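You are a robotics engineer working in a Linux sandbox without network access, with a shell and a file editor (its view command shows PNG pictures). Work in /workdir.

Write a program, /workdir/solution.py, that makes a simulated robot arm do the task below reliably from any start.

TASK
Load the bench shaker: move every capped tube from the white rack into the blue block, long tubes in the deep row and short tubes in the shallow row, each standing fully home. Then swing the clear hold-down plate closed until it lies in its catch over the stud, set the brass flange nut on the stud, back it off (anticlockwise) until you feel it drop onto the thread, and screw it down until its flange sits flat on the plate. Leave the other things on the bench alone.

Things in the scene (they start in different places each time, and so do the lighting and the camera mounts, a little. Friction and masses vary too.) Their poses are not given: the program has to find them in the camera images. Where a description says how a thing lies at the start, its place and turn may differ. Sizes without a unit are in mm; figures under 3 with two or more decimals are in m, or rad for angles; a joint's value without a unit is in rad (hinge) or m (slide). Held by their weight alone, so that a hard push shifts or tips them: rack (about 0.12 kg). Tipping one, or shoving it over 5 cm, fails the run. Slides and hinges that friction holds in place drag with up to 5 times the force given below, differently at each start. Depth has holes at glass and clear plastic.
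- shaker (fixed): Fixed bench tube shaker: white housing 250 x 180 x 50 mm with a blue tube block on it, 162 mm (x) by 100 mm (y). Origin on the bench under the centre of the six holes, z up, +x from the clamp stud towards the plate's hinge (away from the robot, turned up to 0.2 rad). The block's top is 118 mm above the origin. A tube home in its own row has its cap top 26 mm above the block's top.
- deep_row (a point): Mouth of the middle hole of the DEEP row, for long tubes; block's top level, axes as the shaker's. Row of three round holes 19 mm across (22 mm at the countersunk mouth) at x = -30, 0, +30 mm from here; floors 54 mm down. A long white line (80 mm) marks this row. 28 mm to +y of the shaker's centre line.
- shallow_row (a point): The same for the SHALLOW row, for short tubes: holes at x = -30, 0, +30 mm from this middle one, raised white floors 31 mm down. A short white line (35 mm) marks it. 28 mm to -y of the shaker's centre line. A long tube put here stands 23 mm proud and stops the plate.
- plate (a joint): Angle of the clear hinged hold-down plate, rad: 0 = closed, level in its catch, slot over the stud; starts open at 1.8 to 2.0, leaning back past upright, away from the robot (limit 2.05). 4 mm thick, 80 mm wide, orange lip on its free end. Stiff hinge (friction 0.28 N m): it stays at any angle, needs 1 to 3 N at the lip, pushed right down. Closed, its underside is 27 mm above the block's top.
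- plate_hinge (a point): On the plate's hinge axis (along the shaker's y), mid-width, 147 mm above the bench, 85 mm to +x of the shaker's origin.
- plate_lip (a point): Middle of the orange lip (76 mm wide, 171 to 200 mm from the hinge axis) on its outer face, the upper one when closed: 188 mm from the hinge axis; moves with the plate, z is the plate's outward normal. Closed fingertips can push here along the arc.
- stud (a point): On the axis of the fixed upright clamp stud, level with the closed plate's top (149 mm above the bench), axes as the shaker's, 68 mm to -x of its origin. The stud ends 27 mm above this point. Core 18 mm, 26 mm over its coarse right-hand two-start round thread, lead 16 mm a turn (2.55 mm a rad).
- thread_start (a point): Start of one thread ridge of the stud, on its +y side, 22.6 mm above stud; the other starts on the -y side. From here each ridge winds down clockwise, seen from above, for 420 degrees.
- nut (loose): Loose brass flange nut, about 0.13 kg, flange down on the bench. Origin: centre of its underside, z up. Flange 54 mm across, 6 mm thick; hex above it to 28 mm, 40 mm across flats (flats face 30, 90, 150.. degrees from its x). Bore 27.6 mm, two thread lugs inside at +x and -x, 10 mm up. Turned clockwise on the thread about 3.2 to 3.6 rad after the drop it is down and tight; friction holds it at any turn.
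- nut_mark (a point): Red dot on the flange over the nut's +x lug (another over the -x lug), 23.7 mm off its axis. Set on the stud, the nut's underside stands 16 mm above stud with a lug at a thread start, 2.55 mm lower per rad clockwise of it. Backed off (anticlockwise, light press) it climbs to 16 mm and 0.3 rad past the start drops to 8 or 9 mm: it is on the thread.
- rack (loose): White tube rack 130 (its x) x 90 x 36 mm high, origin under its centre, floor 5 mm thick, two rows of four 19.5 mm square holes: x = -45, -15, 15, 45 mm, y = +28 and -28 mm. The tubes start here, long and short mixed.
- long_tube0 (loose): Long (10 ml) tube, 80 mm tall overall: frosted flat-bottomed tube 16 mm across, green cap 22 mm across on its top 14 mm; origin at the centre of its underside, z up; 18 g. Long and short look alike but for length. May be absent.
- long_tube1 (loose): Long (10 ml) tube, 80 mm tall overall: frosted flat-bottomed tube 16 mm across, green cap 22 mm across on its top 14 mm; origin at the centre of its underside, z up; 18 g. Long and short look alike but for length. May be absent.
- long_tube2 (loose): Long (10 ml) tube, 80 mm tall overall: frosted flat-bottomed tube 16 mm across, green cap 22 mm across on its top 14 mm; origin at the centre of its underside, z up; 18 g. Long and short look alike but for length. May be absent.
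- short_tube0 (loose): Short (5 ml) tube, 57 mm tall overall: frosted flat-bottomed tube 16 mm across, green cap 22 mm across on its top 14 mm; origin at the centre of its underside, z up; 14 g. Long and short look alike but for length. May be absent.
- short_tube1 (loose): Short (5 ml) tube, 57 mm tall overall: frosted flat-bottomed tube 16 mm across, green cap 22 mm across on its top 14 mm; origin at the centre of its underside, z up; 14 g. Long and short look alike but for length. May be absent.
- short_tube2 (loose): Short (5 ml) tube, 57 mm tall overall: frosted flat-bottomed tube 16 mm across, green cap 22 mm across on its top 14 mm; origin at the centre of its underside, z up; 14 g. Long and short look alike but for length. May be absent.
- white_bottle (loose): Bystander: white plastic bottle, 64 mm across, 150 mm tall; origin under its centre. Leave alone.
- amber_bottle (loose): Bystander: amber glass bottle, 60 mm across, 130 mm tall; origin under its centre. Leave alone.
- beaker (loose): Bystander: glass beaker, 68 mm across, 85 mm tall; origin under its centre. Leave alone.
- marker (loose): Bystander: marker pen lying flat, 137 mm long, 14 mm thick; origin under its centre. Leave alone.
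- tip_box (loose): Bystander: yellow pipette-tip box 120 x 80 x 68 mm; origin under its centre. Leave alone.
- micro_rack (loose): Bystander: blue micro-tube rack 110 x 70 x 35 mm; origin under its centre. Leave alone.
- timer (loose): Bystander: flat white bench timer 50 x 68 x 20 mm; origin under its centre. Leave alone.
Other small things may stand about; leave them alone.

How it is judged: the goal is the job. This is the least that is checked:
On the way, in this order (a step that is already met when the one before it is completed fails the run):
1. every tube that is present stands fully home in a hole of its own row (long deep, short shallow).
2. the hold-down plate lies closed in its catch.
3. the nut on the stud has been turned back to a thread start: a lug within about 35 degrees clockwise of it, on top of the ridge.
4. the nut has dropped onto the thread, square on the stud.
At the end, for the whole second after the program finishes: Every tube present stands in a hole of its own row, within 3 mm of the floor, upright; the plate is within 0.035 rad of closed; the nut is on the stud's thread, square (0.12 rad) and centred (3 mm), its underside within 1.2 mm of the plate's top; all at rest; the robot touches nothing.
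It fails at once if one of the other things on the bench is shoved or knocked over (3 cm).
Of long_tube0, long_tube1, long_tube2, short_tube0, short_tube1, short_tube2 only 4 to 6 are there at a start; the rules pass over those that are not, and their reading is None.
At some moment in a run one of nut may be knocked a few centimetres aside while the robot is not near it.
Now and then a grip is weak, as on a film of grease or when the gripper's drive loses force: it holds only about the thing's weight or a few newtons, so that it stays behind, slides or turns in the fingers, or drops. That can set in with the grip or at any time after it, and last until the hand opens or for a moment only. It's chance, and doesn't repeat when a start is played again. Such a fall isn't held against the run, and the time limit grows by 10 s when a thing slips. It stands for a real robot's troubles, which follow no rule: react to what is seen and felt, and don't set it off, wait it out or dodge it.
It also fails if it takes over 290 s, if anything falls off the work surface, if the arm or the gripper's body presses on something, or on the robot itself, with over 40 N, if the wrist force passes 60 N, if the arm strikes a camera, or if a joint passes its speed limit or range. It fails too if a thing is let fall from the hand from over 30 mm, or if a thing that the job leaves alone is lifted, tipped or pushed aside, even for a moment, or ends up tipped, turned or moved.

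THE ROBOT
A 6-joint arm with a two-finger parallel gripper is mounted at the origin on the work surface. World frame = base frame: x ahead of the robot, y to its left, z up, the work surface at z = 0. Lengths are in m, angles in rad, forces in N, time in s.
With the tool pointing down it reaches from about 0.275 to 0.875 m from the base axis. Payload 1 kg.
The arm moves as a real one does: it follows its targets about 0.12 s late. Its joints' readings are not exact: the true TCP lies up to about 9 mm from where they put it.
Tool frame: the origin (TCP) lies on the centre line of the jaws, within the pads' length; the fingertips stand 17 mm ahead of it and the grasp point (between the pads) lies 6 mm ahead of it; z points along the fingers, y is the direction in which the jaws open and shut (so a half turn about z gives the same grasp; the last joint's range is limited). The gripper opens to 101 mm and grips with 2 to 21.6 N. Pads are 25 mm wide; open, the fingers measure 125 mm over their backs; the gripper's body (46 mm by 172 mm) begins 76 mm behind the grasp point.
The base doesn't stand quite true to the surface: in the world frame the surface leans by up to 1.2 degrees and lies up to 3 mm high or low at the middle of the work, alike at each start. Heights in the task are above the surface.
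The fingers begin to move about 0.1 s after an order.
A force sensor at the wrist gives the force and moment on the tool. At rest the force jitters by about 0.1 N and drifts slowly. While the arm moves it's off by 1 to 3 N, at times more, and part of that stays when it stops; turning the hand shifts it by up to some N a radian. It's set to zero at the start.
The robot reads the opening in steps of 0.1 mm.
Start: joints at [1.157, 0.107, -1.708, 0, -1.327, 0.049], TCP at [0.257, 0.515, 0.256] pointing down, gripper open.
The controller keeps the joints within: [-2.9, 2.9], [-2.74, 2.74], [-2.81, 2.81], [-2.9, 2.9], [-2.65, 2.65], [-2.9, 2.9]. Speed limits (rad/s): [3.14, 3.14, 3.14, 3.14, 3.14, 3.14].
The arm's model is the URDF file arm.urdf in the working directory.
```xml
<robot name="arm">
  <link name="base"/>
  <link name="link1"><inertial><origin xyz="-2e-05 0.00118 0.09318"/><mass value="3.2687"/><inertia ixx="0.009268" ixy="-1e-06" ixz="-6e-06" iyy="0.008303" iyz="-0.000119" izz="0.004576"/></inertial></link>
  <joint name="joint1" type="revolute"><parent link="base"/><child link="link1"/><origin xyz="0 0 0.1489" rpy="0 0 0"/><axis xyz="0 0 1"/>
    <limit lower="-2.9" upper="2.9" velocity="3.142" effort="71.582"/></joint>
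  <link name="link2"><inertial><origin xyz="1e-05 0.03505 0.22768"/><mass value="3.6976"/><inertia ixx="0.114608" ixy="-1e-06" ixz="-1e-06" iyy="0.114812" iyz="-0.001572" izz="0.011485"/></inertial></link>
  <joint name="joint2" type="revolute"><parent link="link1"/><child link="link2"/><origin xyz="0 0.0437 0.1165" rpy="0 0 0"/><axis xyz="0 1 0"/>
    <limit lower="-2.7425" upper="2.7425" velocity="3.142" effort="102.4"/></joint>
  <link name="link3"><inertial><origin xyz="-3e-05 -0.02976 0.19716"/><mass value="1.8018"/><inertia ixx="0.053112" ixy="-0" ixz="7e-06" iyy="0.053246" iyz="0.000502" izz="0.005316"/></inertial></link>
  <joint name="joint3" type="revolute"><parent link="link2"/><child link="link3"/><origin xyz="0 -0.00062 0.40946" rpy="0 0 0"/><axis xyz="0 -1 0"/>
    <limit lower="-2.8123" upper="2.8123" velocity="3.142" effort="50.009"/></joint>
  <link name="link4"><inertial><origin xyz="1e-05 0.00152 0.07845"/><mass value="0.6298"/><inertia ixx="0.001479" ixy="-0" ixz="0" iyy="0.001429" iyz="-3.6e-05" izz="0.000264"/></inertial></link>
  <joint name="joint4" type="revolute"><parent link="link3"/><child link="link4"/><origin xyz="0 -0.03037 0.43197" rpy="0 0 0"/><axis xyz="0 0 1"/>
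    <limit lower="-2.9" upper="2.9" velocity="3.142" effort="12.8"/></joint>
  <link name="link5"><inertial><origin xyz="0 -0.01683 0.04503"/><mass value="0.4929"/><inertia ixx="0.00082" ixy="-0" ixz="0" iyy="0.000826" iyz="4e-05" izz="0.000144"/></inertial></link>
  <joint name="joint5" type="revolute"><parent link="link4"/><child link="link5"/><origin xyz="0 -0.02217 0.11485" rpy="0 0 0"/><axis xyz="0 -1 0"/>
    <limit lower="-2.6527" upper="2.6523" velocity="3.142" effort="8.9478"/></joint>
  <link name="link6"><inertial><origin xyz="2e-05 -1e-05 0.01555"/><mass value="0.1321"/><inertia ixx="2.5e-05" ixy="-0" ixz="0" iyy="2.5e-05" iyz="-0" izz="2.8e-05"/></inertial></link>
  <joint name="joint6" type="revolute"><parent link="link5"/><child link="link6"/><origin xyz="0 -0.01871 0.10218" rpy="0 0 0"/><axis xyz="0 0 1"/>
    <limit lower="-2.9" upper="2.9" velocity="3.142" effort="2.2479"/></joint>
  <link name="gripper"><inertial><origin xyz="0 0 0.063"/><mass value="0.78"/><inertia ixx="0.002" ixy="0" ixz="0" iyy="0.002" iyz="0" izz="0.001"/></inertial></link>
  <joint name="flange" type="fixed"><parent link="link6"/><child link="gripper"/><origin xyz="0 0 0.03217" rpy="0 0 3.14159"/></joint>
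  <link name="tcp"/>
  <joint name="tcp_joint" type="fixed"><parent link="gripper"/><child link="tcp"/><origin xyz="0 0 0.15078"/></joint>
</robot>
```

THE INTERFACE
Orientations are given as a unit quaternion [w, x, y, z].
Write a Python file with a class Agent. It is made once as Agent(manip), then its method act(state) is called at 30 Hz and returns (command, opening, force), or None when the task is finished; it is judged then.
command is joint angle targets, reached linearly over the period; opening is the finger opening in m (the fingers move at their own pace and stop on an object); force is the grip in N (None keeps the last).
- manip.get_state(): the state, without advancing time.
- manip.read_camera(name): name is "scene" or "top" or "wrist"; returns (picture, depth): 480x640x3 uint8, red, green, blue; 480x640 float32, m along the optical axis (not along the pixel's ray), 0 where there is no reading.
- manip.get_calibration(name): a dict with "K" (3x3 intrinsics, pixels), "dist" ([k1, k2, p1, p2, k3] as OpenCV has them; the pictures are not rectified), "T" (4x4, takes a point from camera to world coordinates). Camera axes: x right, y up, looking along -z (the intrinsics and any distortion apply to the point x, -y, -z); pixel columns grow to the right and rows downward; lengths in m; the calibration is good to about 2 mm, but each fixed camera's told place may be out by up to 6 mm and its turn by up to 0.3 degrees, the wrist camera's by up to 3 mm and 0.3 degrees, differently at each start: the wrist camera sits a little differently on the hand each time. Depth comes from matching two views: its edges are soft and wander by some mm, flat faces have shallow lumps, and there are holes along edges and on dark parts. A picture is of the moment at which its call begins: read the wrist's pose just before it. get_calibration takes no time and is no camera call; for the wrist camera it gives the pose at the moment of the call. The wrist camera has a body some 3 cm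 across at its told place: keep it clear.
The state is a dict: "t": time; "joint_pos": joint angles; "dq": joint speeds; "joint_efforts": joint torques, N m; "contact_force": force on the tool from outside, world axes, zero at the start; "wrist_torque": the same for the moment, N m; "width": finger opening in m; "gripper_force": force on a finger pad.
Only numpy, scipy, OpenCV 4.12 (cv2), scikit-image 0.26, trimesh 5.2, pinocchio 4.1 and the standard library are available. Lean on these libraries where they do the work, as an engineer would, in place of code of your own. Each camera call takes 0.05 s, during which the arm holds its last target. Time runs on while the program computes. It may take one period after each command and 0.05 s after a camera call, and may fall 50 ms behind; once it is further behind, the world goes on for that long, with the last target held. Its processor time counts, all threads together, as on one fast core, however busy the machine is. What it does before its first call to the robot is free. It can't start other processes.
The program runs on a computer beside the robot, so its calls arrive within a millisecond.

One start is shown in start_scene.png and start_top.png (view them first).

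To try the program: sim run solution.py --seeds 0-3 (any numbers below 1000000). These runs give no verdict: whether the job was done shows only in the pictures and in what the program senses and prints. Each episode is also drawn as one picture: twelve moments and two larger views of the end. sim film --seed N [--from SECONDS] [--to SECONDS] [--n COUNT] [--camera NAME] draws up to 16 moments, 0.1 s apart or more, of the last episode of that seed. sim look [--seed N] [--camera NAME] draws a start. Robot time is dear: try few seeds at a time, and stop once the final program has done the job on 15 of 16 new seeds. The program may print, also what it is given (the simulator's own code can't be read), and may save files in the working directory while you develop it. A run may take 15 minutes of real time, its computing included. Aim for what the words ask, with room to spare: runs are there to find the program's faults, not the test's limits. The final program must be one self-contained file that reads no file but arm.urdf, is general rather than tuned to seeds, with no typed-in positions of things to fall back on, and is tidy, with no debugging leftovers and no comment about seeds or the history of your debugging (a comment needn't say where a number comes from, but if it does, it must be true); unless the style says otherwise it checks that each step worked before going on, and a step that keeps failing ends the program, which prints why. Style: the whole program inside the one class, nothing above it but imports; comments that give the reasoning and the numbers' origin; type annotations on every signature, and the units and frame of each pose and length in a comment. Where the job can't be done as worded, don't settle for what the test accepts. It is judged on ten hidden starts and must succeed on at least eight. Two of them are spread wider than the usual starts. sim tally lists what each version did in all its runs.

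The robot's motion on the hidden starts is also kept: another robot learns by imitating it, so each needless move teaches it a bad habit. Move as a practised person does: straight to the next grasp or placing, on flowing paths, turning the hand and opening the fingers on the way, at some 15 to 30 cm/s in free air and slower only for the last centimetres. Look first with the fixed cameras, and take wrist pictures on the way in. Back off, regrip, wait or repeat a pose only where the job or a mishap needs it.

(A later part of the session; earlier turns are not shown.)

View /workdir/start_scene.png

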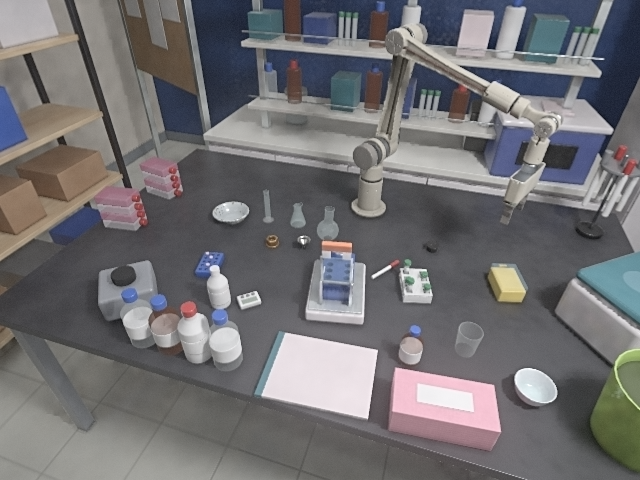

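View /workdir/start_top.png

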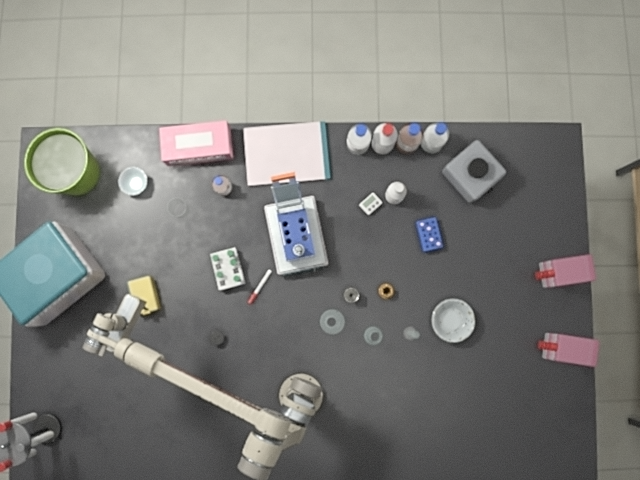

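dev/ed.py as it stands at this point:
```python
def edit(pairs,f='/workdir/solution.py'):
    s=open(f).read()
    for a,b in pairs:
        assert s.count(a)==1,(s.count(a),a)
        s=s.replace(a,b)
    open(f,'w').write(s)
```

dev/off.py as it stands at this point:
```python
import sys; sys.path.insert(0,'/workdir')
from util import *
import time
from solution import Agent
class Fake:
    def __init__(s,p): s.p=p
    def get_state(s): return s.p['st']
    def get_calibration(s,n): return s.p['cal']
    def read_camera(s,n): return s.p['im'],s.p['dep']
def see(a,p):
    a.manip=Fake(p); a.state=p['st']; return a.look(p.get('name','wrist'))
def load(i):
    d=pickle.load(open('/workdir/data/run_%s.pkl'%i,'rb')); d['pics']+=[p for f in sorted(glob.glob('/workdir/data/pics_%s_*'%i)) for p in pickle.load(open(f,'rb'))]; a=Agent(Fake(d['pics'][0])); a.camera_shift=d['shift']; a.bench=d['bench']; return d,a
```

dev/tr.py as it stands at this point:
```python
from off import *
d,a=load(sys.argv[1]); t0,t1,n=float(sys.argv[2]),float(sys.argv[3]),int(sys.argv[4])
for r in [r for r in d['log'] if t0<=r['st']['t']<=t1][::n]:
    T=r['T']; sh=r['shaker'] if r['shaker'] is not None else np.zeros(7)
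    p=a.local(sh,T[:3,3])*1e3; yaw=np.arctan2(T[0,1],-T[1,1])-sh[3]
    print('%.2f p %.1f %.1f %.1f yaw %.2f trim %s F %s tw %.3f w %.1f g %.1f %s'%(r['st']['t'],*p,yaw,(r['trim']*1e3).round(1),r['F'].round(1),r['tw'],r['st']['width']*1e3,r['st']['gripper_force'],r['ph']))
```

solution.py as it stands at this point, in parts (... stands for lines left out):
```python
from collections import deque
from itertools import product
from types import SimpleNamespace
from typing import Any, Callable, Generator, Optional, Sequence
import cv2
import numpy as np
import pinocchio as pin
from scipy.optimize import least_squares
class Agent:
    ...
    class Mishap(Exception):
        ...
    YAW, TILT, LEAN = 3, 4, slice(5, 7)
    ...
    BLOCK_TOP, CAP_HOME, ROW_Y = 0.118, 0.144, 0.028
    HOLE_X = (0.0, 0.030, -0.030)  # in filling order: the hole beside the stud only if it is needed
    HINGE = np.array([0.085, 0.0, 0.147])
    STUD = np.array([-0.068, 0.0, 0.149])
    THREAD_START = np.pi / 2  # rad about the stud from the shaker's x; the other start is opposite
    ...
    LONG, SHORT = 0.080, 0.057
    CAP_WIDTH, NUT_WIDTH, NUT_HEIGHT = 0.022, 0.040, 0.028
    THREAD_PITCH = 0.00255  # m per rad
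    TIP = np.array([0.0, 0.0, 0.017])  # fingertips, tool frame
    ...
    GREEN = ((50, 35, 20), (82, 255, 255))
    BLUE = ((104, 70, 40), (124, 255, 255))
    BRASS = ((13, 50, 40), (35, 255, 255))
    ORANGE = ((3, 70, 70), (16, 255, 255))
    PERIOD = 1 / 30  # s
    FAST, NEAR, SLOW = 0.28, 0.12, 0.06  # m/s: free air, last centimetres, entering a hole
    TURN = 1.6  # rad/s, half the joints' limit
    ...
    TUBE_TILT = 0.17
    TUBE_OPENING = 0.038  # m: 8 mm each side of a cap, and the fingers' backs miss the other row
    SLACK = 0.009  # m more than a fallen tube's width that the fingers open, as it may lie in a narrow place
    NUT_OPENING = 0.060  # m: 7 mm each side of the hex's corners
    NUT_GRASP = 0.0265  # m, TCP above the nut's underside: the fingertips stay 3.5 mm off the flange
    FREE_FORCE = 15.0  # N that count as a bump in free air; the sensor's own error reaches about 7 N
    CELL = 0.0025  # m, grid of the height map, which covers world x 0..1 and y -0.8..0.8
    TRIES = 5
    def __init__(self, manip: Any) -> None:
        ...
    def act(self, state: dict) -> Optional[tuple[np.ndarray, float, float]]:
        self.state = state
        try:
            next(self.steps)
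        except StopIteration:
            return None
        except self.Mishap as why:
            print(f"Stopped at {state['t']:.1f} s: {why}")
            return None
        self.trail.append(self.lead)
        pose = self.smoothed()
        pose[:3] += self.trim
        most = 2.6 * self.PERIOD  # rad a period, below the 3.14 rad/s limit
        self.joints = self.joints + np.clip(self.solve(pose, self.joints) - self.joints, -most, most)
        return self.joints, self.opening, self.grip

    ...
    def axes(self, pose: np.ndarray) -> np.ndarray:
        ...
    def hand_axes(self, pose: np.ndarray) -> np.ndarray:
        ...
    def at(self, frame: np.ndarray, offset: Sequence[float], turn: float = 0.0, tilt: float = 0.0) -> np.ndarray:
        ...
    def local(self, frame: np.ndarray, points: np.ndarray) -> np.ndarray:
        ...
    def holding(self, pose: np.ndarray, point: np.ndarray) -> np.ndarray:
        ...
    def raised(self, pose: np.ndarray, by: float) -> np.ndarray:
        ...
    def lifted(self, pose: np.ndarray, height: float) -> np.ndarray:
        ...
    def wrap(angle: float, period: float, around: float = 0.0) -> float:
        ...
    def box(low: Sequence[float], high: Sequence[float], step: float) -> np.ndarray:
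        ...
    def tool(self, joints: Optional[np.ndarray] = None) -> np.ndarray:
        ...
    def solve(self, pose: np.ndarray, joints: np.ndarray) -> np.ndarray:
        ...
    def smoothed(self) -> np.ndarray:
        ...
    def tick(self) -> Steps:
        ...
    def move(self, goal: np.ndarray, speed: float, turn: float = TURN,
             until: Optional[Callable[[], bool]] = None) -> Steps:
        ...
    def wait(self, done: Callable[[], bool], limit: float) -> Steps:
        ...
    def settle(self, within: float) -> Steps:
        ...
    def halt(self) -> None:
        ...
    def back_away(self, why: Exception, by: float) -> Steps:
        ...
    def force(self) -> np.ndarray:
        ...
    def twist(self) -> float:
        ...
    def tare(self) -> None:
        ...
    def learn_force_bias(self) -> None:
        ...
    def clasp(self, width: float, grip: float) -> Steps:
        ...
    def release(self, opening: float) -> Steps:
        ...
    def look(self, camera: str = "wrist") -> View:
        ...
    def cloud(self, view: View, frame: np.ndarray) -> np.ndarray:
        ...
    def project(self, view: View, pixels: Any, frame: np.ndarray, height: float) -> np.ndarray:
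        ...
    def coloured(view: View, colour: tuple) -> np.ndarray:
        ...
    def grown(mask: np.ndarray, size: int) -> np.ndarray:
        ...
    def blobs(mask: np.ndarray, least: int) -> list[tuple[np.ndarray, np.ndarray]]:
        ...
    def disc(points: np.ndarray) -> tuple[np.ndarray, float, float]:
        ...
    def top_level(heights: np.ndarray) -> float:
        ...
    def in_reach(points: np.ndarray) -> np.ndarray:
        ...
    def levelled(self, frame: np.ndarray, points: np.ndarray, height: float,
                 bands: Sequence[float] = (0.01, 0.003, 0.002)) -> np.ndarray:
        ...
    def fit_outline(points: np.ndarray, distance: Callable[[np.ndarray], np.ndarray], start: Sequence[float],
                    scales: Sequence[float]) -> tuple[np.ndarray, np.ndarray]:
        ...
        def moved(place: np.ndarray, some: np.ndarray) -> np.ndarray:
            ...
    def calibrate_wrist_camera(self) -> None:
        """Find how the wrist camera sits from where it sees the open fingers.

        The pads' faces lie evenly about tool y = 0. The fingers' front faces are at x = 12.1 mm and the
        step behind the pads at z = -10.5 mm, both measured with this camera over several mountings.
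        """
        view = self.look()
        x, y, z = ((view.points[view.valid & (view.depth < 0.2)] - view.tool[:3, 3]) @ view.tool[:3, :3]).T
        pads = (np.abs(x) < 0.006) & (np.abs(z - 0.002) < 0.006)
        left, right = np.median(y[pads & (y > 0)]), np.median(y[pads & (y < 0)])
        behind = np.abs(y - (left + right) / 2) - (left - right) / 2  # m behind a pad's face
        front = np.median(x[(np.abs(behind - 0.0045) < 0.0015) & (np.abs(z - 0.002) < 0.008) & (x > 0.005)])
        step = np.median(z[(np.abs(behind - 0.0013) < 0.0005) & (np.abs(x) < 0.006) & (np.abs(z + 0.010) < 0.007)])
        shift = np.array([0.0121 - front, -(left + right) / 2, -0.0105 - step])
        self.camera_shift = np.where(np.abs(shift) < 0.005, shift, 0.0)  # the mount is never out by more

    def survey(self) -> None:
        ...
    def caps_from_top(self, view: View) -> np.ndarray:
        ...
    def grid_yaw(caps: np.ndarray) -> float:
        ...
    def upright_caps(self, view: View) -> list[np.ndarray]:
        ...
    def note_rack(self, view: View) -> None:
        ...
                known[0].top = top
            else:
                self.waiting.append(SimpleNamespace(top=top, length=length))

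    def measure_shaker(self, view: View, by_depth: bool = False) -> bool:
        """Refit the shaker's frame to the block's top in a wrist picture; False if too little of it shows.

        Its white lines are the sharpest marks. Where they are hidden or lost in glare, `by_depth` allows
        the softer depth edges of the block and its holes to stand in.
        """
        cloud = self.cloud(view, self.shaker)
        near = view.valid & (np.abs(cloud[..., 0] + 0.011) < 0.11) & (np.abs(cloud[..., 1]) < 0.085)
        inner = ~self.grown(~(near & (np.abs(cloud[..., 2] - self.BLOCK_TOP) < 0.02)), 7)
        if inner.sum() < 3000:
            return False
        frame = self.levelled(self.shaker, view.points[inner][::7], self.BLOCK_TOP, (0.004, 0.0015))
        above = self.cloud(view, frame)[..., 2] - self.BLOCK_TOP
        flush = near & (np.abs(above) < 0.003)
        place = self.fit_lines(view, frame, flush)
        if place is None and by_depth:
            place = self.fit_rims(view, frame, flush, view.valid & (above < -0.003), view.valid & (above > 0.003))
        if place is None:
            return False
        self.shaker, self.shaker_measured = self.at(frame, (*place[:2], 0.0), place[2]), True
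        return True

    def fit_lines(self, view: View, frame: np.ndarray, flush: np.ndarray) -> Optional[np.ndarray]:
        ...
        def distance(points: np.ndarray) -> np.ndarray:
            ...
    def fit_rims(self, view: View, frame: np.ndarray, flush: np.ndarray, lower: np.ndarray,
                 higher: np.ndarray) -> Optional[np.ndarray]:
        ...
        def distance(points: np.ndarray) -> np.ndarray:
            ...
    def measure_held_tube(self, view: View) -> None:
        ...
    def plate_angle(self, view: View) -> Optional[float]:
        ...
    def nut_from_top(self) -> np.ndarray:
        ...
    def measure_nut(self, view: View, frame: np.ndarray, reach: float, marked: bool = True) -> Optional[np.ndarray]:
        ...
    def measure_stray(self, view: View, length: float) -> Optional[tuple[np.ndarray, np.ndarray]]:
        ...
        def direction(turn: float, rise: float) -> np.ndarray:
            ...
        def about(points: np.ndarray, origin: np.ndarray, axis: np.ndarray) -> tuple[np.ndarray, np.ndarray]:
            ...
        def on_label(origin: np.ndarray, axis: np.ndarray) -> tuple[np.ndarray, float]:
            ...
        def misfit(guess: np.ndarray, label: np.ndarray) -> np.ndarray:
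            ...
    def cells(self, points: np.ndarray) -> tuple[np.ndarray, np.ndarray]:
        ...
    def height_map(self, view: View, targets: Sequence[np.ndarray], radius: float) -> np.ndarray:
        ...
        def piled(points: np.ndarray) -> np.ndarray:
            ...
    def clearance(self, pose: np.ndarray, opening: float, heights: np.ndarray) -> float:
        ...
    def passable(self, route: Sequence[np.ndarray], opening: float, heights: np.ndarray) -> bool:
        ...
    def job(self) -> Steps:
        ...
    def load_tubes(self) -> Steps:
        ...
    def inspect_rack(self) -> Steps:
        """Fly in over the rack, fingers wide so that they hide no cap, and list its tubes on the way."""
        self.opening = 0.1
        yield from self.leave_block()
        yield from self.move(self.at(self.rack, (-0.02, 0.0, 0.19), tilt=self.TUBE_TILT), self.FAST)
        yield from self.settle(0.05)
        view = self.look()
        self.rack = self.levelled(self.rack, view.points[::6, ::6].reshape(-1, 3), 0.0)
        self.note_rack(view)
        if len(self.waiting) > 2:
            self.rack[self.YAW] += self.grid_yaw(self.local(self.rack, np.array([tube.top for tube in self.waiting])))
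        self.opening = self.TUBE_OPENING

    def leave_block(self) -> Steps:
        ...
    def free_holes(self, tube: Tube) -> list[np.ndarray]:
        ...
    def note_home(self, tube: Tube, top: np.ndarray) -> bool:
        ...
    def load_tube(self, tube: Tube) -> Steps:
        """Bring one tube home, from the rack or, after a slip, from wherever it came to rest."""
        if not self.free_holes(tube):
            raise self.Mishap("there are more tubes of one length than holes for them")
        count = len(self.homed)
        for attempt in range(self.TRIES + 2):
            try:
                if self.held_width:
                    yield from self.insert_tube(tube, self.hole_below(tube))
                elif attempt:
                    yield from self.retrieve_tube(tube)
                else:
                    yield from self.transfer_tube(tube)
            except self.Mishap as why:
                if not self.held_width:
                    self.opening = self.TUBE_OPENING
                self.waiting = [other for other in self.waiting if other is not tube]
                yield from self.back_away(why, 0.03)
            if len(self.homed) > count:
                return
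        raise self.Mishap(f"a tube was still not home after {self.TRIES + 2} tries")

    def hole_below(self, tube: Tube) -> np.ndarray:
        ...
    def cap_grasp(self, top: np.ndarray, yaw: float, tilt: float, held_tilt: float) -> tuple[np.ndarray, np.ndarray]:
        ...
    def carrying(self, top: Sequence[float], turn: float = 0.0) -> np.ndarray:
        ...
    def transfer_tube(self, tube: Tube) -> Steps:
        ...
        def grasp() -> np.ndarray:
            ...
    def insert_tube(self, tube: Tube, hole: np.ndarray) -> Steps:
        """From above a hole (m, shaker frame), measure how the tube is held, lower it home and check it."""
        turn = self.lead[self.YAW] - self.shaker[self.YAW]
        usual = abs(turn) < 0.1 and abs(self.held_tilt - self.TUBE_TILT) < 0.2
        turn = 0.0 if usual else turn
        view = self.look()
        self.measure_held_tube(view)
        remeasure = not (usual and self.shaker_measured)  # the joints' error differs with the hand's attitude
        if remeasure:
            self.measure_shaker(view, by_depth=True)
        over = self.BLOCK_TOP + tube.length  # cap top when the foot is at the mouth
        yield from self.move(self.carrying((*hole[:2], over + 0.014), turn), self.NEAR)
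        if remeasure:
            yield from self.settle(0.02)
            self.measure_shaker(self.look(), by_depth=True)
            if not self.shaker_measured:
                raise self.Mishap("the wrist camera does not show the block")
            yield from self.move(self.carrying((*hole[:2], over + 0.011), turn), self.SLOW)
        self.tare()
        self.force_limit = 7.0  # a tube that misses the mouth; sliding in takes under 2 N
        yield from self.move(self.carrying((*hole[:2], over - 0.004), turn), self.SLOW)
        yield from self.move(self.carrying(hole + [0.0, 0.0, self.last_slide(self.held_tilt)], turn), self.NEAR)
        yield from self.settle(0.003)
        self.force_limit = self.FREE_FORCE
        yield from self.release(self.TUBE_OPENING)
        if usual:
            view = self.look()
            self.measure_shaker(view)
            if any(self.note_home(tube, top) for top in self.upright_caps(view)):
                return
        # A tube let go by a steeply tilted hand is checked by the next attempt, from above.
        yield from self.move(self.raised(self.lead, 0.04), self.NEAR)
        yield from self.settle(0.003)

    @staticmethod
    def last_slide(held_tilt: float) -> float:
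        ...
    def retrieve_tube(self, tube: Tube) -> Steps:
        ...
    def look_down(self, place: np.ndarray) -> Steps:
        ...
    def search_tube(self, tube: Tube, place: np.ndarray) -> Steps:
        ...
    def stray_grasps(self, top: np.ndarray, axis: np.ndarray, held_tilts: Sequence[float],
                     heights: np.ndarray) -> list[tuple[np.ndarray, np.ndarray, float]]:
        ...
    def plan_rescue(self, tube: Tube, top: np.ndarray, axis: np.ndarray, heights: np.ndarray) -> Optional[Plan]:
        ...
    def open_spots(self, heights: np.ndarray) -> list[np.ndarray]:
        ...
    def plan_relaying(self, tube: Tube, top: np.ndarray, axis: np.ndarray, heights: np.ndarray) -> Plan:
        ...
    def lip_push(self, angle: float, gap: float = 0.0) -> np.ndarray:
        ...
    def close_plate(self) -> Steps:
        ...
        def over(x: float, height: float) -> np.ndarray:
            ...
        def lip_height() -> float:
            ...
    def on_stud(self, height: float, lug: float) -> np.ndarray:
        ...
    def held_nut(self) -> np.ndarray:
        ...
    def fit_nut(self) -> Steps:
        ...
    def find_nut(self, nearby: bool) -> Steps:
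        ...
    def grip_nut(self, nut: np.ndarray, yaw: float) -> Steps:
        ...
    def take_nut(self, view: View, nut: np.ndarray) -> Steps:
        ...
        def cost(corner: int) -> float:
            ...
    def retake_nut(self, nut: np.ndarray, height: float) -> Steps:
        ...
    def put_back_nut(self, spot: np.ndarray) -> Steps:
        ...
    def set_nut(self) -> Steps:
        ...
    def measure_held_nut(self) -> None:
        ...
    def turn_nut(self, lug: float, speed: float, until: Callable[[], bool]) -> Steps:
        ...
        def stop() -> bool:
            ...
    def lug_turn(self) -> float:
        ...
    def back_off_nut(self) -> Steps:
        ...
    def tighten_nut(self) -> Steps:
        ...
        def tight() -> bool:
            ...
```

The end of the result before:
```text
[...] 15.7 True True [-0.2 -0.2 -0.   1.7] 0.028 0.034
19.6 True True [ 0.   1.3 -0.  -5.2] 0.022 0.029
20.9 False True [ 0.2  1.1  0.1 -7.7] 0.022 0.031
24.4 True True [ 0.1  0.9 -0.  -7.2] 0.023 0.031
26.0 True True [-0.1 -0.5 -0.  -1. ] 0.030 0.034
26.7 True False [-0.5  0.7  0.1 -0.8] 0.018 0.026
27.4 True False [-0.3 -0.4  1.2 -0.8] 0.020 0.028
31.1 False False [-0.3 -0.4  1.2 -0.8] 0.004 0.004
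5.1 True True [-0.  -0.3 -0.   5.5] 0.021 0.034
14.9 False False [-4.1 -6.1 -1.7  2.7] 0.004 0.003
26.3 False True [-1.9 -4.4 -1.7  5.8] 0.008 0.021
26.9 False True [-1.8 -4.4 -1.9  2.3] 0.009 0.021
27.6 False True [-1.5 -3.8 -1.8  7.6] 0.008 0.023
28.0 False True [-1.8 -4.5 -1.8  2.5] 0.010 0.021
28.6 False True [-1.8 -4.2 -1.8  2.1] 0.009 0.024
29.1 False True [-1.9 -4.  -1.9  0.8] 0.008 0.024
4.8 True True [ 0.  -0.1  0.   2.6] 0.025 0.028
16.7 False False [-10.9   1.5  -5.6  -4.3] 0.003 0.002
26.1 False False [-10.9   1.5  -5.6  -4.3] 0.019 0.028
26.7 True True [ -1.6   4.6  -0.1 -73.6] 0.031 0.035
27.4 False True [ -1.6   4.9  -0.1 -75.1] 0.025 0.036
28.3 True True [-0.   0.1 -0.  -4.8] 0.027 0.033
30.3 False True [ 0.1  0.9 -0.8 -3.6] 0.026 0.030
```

```bash
cd /workdir; cat > dev/e5.py <<'E'
from ed import edit
edit([
("""Where they are hidden or lost in glare, `by_depth` allows
        the softer depth edges of the block and its holes to stand in.""","""They can be hidden or spoilt by glare, so `by_depth` checks
        them against the softer depth edges of the block and its holes, which then have the last word."""),
("""        if place is None and by_depth:
            place = self.fit_rims(view, frame, flush, view.valid & (above < -0.003), view.valid & (above > 0.003))
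        if place is None:
            return False
""","""        if by_depth:
            rims = self.fit_rims(view, frame, flush, view.valid & (above < -0.003), view.valid & (above > 0.003))
            if rims is not None and (place is None or (np.abs(place - rims) > [0.002, 0.002, 0.02]).any()):
                place = rims
        allowed = [0.008, 0.008, 0.025] if by_depth else [0.002, 0.002, 0.01]  # the shaker does not move
        if place is None or (self.shaker_measured and (np.abs(place) > allowed).any()):
            return False
"""),
("""            except self.Mishap as why:
                if not self.held_width:
                    self.opening = self.TUBE_OPENING
""","""            except self.Mishap as why:
                if not self.held_width:
                    self.opening = max(self.TUBE_OPENING, self.state["width"])
"""),
("""        view = self.look()
        self.measure_held_tube(view)
        remeasure""","""        view = self.look()
        self.measure_held_tube(view)
        usual_shaker = self.shaker
        remeasure"""),
("""        yield from self.move(self.raised(self.lead, 0.04), self.NEAR)
        yield from self.settle(0.003)

    @static""","""        self.shaker = usual_shaker if not usual else self.shaker
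        yield from self.move(self.raised(self.lead, 0.04), self.NEAR)
        yield from self.settle(0.003)

    @static"""),
("""        view = self.look()
        found = self.measure_stray(view, tube.length)
        if not self.shaker_measured:
            self.measure_shaker(view)
""","""        view = self.look()
        found = self.measure_stray(view, tube.length)
        if not self.shaker_measured:
            self.measure_shaker(view, by_depth=True)
"""),
])
E
cd dev; python3 e5.py; cd ..; python3 dev/mk.py dev/drop.py; sim run dev/run.py --seeds 3-5
```

```text
seed 3: ran (96.17 s, 2.0 s of it while the program computed)
  peaks (forces smoothed over 0.04 s; joint_speed as a share of its limit): {'wrist_N': 8.84, 'joint_speed': 0.83}
  printed:
    ID 736203168
    INJECT 0 4.1333
    At 4.5 s the thing slipped out of the fingers; trying again.
    At 33.6 s the thing slipped out of the fingers; trying again.
    INJECT 2 37.4917
    At 37.9 s the thing slipped out of the fingers; trying again.
    INJECT nut 94.45
    At 94.8 s the nut has shifted in the fingers; trying again.
    Stopped at 94.9 s: the thing slipped out of the fingers
    END 94.9 6 max twist 0.04
seed 4: ran (72.2 s, 1.3 s of it while the program computed)
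  peaks (forces smoothed over 0.04 s; joint_speed as a share of its limit): {'wrist_N': 8.3, 'joint_speed': 0.75}
  printed:
    ID 736384848
    INJECT 0 3.8667
    At 4.2 s the thing slipped out of the fingers; trying again.
    At 35.2 s the thing slipped out of the fingers; trying again.
    INJECT 2 38.95
    At 39.3 s the thing slipped out of the fingers; trying again.
    INJECT nut 70.4667
    At 70.8 s the nut has shifted in the fingers; trying again.
    Stopped at 70.8 s: the thing slipped out of the fingers
    END 70.8 5 max twist 0.09
seed 5: ran (47.03 s, 3.46 s of it while the program computed)
  peaks (forces smoothed over 0.04 s; joint_speed as a share of its limit): {'wrist_N': 1.94, 'joint_speed': 0.83}
  printed:
    ID 736322955
    INJECT 0 4.0
    At 4.4 s the thing slipped out of the fingers; trying again.
    INJECT 2 34.2417
    At 34.6 s the thing slipped out of the fingers; trying again.
    At 36.0 s the fallen tube lies where the hand cannot take it; trying again.
    At 37.8 s the fallen tube lies where the hand cannot take it; trying again.
    At 39.5 s the fallen tube lies where the hand cannot take it; trying again.
    At 41.2 s the fallen tube lies where the hand cannot take it; trying again.
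    At 43.0 s the fallen tube lies where the hand cannot take it; trying again.
    At 44.8 s the fallen tube lies where the hand cannot take it; trying again.
    Stopped at 45.7 s: a tube was still not home after 7 tries
    END 45.7 2 max twist 0.11
seed 3 drawn, picture: /workdir/pics/film_24_3.png
seed 4 drawn, picture: /workdir/pics/film_24_4.png
seed 5 drawn, picture: /workdir/pics/film_24_5.png
3 run
```

```bash
cd /workdir; cat > dev/sum.py <<'E'
from off import *
import re
for i in sys.argv[1:]:
    d,a=load(i); L=d['log']; last=-9; print('--',i)
    for r in L:
        ph=re.sub(r'load_tubes:\d+/load_tube:\d+/','',r['ph'])
        if abs(r['st']['dq']).max()>2.2 and r['st']['t']>last+1: last=r['st']['t']; print('fast %.1f'%last,r['st']['dq'].round(1),r['st']['joint_pos'].round(2),ph)
    w=False
    for r in L:
        k=.015<r['st']['width']<.0415 and .01<r['st']['gripper_force']<8 and 'clasp' not in r['ph'] and 'release' not in r['ph']
        if k and not w: print('weak %.2f'%r['st']['t'],'%.1f'%r['st']['gripper_force'],(a.local(r['shaker'],r['T'][:3,3])*1e3).round(),r['ph'][-50:])
        w=k
E
python3 dev/sum.py 736203168 736384848 736322955; python3 dev/tr.py 736203168 32.9 33.7 2 | cut -c1-110; python3 dev/tr.py 736384848 34.5 35.3 2 | cut -c1-110; python3 dev/t8.py 736203168 736384848 736322955
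```

View /workdir/pics/z.png

View /workdir/pics/film_24_4.png

```text
-- 736203168
fast 24.7 [-0.1  0.3  0.7  2.3 -0.6 -2.3] [ 0.24 -0.35 -2.43 -0.71 -0.51  1.07] transfer_tube:868/leave_block:801/move:227
fast 64.3 [-0.4 -0.6 -0.1  1.2  0.9 -2.3] [ 0.43 -0.18 -2.27 -0.79 -0.95  1.68] transfer_tube:868/leave_block:801/move:227
weak 33.36 2.6 [-105.  389.   87.] tubes:776/load_tube:829/transfer_tube:880/move:227
-- 736384848
fast 27.3 [ 0.1  0.4  0.8  2.3 -1.  -2.1] [ 0.25 -0.23 -2.33 -0.7  -0.45  0.98] transfer_tube:868/leave_block:801/move:227
weak 35.02 4.7 [-79. 312.  64.] tubes:776/load_tube:829/transfer_tube:880/move:227
weak 44.47 5.7 [  1.  36. 265.] tubes:776/load_tube:827/retrieve_tube:959/move:227
-- 736322955
fast 25.7 [ 0.7 -0.9 -0.6 -0.7  1.2  2.3] [-0.29 -0.14 -2.13  0.7  -1.12 -1.71] transfer_tube:868/leave_block:801/move:227
32.92 p -105.2 388.4 91.2 yaw -0.00 trim [0. 0. 0.] F [-0.1  0.1 -0.3] tw 0.005 w 38.0 g 0.0 load_tubes:776/lo
32.99 p -105.3 388.3 88.0 yaw -0.00 trim [0. 0. 0.] F [-0.1 -0.2 -0.2] tw 0.005 w 38.0 g 0.0 load_tubes:776/lo
33.06 p -105.2 388.5 86.9 yaw -0.00 trim [0. 0. 0.] F [-0.1  0.3  0.1] tw -0.003 w 33.1 g 0.0 load_tubes:776/l
33.12 p -104.7 389.0 87.1 yaw -0.00 trim [0. 0. 0.] F [-0.2  0.4  0.4] tw 0.003 w 24.7 g 0.0 load_tubes:776/lo
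33.19 p -104.5 389.2 87.3 yaw -0.00 trim [0. 0. 0.] F [-0.1  0.1  0.1] tw 0.000 w 21.2 g 15.0 load_tubes:776/l
33.26 p -104.6 389.2 87.3 yaw -0.00 trim [0. 0. 0.] F [-0.2  0.4  0.9] tw 0.005 w 21.2 g 15.0 load_tubes:776/l
33.33 p -104.6 389.1 87.2 yaw -0.00 trim [0. 0. 0.] F [-0.   0.2  0.6] tw 0.001 w 21.3 g 8.4 load_tubes:776/lo
33.39 p -105.2 388.4 87.4 yaw -0.00 trim [0. 0. 0.] F [0.2 0.1 0.1] tw 0.004 w 21.8 g 1.6 load_tubes:776/load_
33.46 p -106.3 387.3 89.4 yaw -0.00 trim [0. 0. 0.] F [ 0.  -0.2 -0.6] tw 0.003 w 21.8 g 1.3 load_tubes:776/lo
33.52 p -106.9 386.6 94.7 yaw -0.00 trim [0. 0. 0.] F [-0.1 -0.4 -0.2] tw 0.003 w 21.7 g 1.3 load_tubes:776/lo
33.59 p -106.7 386.7 104.7 yaw -0.00 trim [0. 0. 0.] F [ 0.1 -0.6 -0.3] tw -0.001 w 14.4 g 0.0 load_tubes:776/
33.66 p -106.0 387.4 118.9 yaw -0.00 trim [0. 0. 0.] F [ 0.8  0.7 -0.7] tw 0.006 w 3.5 g 0.0 load_tubes:776/lo
34.52 p -79.0 311.1 73.3 yaw 0.31 trim [0. 0. 0.] F [-0.3 -1.3 -1.1] tw 0.005 w 38.0 g 0.0 load_tubes:776/load
34.58 p -79.1 311.0 67.8 yaw 0.31 trim [0. 0. 0.] F [ 0.  -0.7 -0.8] tw -0.000 w 38.0 g 0.0 load_tubes:776/loa
34.65 p -79.1 311.1 64.6 yaw 0.31 trim [0. 0. 0.] F [ 0.1 -0.3 -0.8] tw 0.005 w 38.0 g 0.0 load_tubes:776/load
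34.72 p -78.9 311.3 63.5 yaw 0.31 trim [0. 0. 0.] F [-0.2 -0.5 -1. ] tw 0.009 w 33.1 g 0.0 load_tubes:776/load
34.78 p -78.5 311.8 63.8 yaw 0.31 trim [0. 0. 0.] F [-0.2 -0.2 -1. ] tw -0.005 w 24.7 g 0.0 load_tubes:776/loa
34.85 p -78.3 312.2 64.1 yaw 0.31 trim [0. 0. 0.] F [-0.2 -0.3 -1.1] tw 0.010 w 21.2 g 15.0 load_tubes:776/loa
34.92 p -78.5 312.2 64.0 yaw 0.31 trim [0. 0. 0.] F [-0.4 -0.5 -0. ] tw 0.009 w 21.2 g 15.0 load_tubes:776/loa
34.98 p -78.6 312.2 64.0 yaw 0.31 trim [0. 0. 0.] F [-0.2 -0.5 -0.3] tw 0.017 w 21.2 g 15.0 load_tubes:776/loa
35.05 p -79.2 311.6 64.2 yaw 0.31 trim [0. 0. 0.] F [ 0.1 -0.4 -1.1] tw 0.012 w 21.8 g 1.6 load_tubes:776/load
35.12 p -80.2 310.6 66.1 yaw 0.31 trim [0. 0. 0.] F [-0.2 -0.5 -1.6] tw 0.003 w 21.8 g 1.1 load_tubes:776/load
35.18 p -80.8 310.1 71.5 yaw 0.31 trim [0. 0. 0.] F [-0.5 -0.4 -1.6] tw -0.002 w 21.8 g 1.0 load_tubes:776/loa
35.25 p -80.7 310.1 81.3 yaw 0.31 trim [0. 0. 0.] F [ 0.1 -0.7 -1.8] tw 0.002 w 16.0 g 0.0 load_tubes:776/load
736203168 6.2833 [0.077  0.1562 0.0119] [-0.9436  0.3256 -0.0593] 0.4362921714782715
   plan 0.022 -0.0007963267948964958 None [-0.3116  0.0637] [ 0.6207  0.1979  0.0458  2.1884 -0.0008] 0.5440566539764404
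736203168 15.0083 [0.1291 0.1761 0.011 ] [-0.9433  0.3278 -0.0522] 0.4065680503845215
   plan 0.022 0.8 [0.    0.028 0.144] [-0.3138 -0.7134] [ 0.5338  0.012   0.2699 -0.3297  0.8   ] 0.09098172187805176
736203168 39.4333 [-0.0252 -0.0273  0.1302] [-0.0801  0.9956 -0.0491] 0.5034613609313965
   plan 0.08 0.0 None [0.0993 0.    ] [ 0.5847  0.1408  0.0459 -1.9007  0.    ] 0.41986989974975586
736203168 50.1417 [-0.0287  0.1752  0.0121] [ 0.9355 -0.3494 -0.0528] 0.36717987060546875
   plan 0.022 0.8 [-0.03   0.028  0.144] [ 2.8043 -0.7232] [ 0.509   0.0179  0.2692 -1.0297  0.8   ] 0.14247465133666992
736384848 5.875 [0.0695 0.1482 0.0117] [-0.9233  0.3794 -0.0608] 0.49712204933166504
   plan 0.08 0.0 None [-2.1355  0.    ] [ 0.5396  0.1782  0.0452 -1.6355  0.    ] 0.31966471672058105
736384848 17.4583 [-0.0359  0.1661  0.012 ] [-0.9862 -0.1575 -0.0512] 0.5916013717651367
   plan 0.022 0.8 [0.    0.028 0.144] [-0.0151 -0.7175] [ 0.5733  0.0372  0.27   -0.1737  0.8   ] 0.1288907527923584
736384848 40.7167 [0.0007 0.0346 0.1739] [-0.0117  0.3429 -0.9393] 0.39500856399536133
   plan 0.022 0.17 [-0.03   0.028  0.144] [-1.7174 -0.1764] [ 0.5527  0.0408  0.2743 -0.1737  0.17  ] 0.30103635787963867
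736322955 6.4 [-0.0196  0.2106  0.0127] [ 0.2123 -0.9758 -0.0522] 0.4116365909576416
   plan 0.08 0.0 None [0.3042 0.    ] [0.3716 0.1528 0.0426 0.3042 0.    ] 0.18566656112670898
736322955 14.9417 [-0.1116  0.2278  0.0134] [ 0.1765 -0.9829 -0.0519] 0.44042348861694336
   plan 0.022 0.8 [0.    0.028 0.144] [ 1.8373 -0.724 ] [ 0.4897 -0.0073  0.2692  1.4887  0.8   ] 0.09288573265075684
736322955 35.775 [-0.0423  0.003   0.1303] [ 0.5691  0.8177 -0.087 ] 0.5433237552642822
    the fallen tube lies where the hand cannot take it 0.18041563034057617
736322955 40.9667 [-0.0425  0.0033  0.1307] [ 0.571   0.8169 -0.0812] 0.5170550346374512
    the fallen tube lies where the hand cannot take it 0.17790913581848145
```

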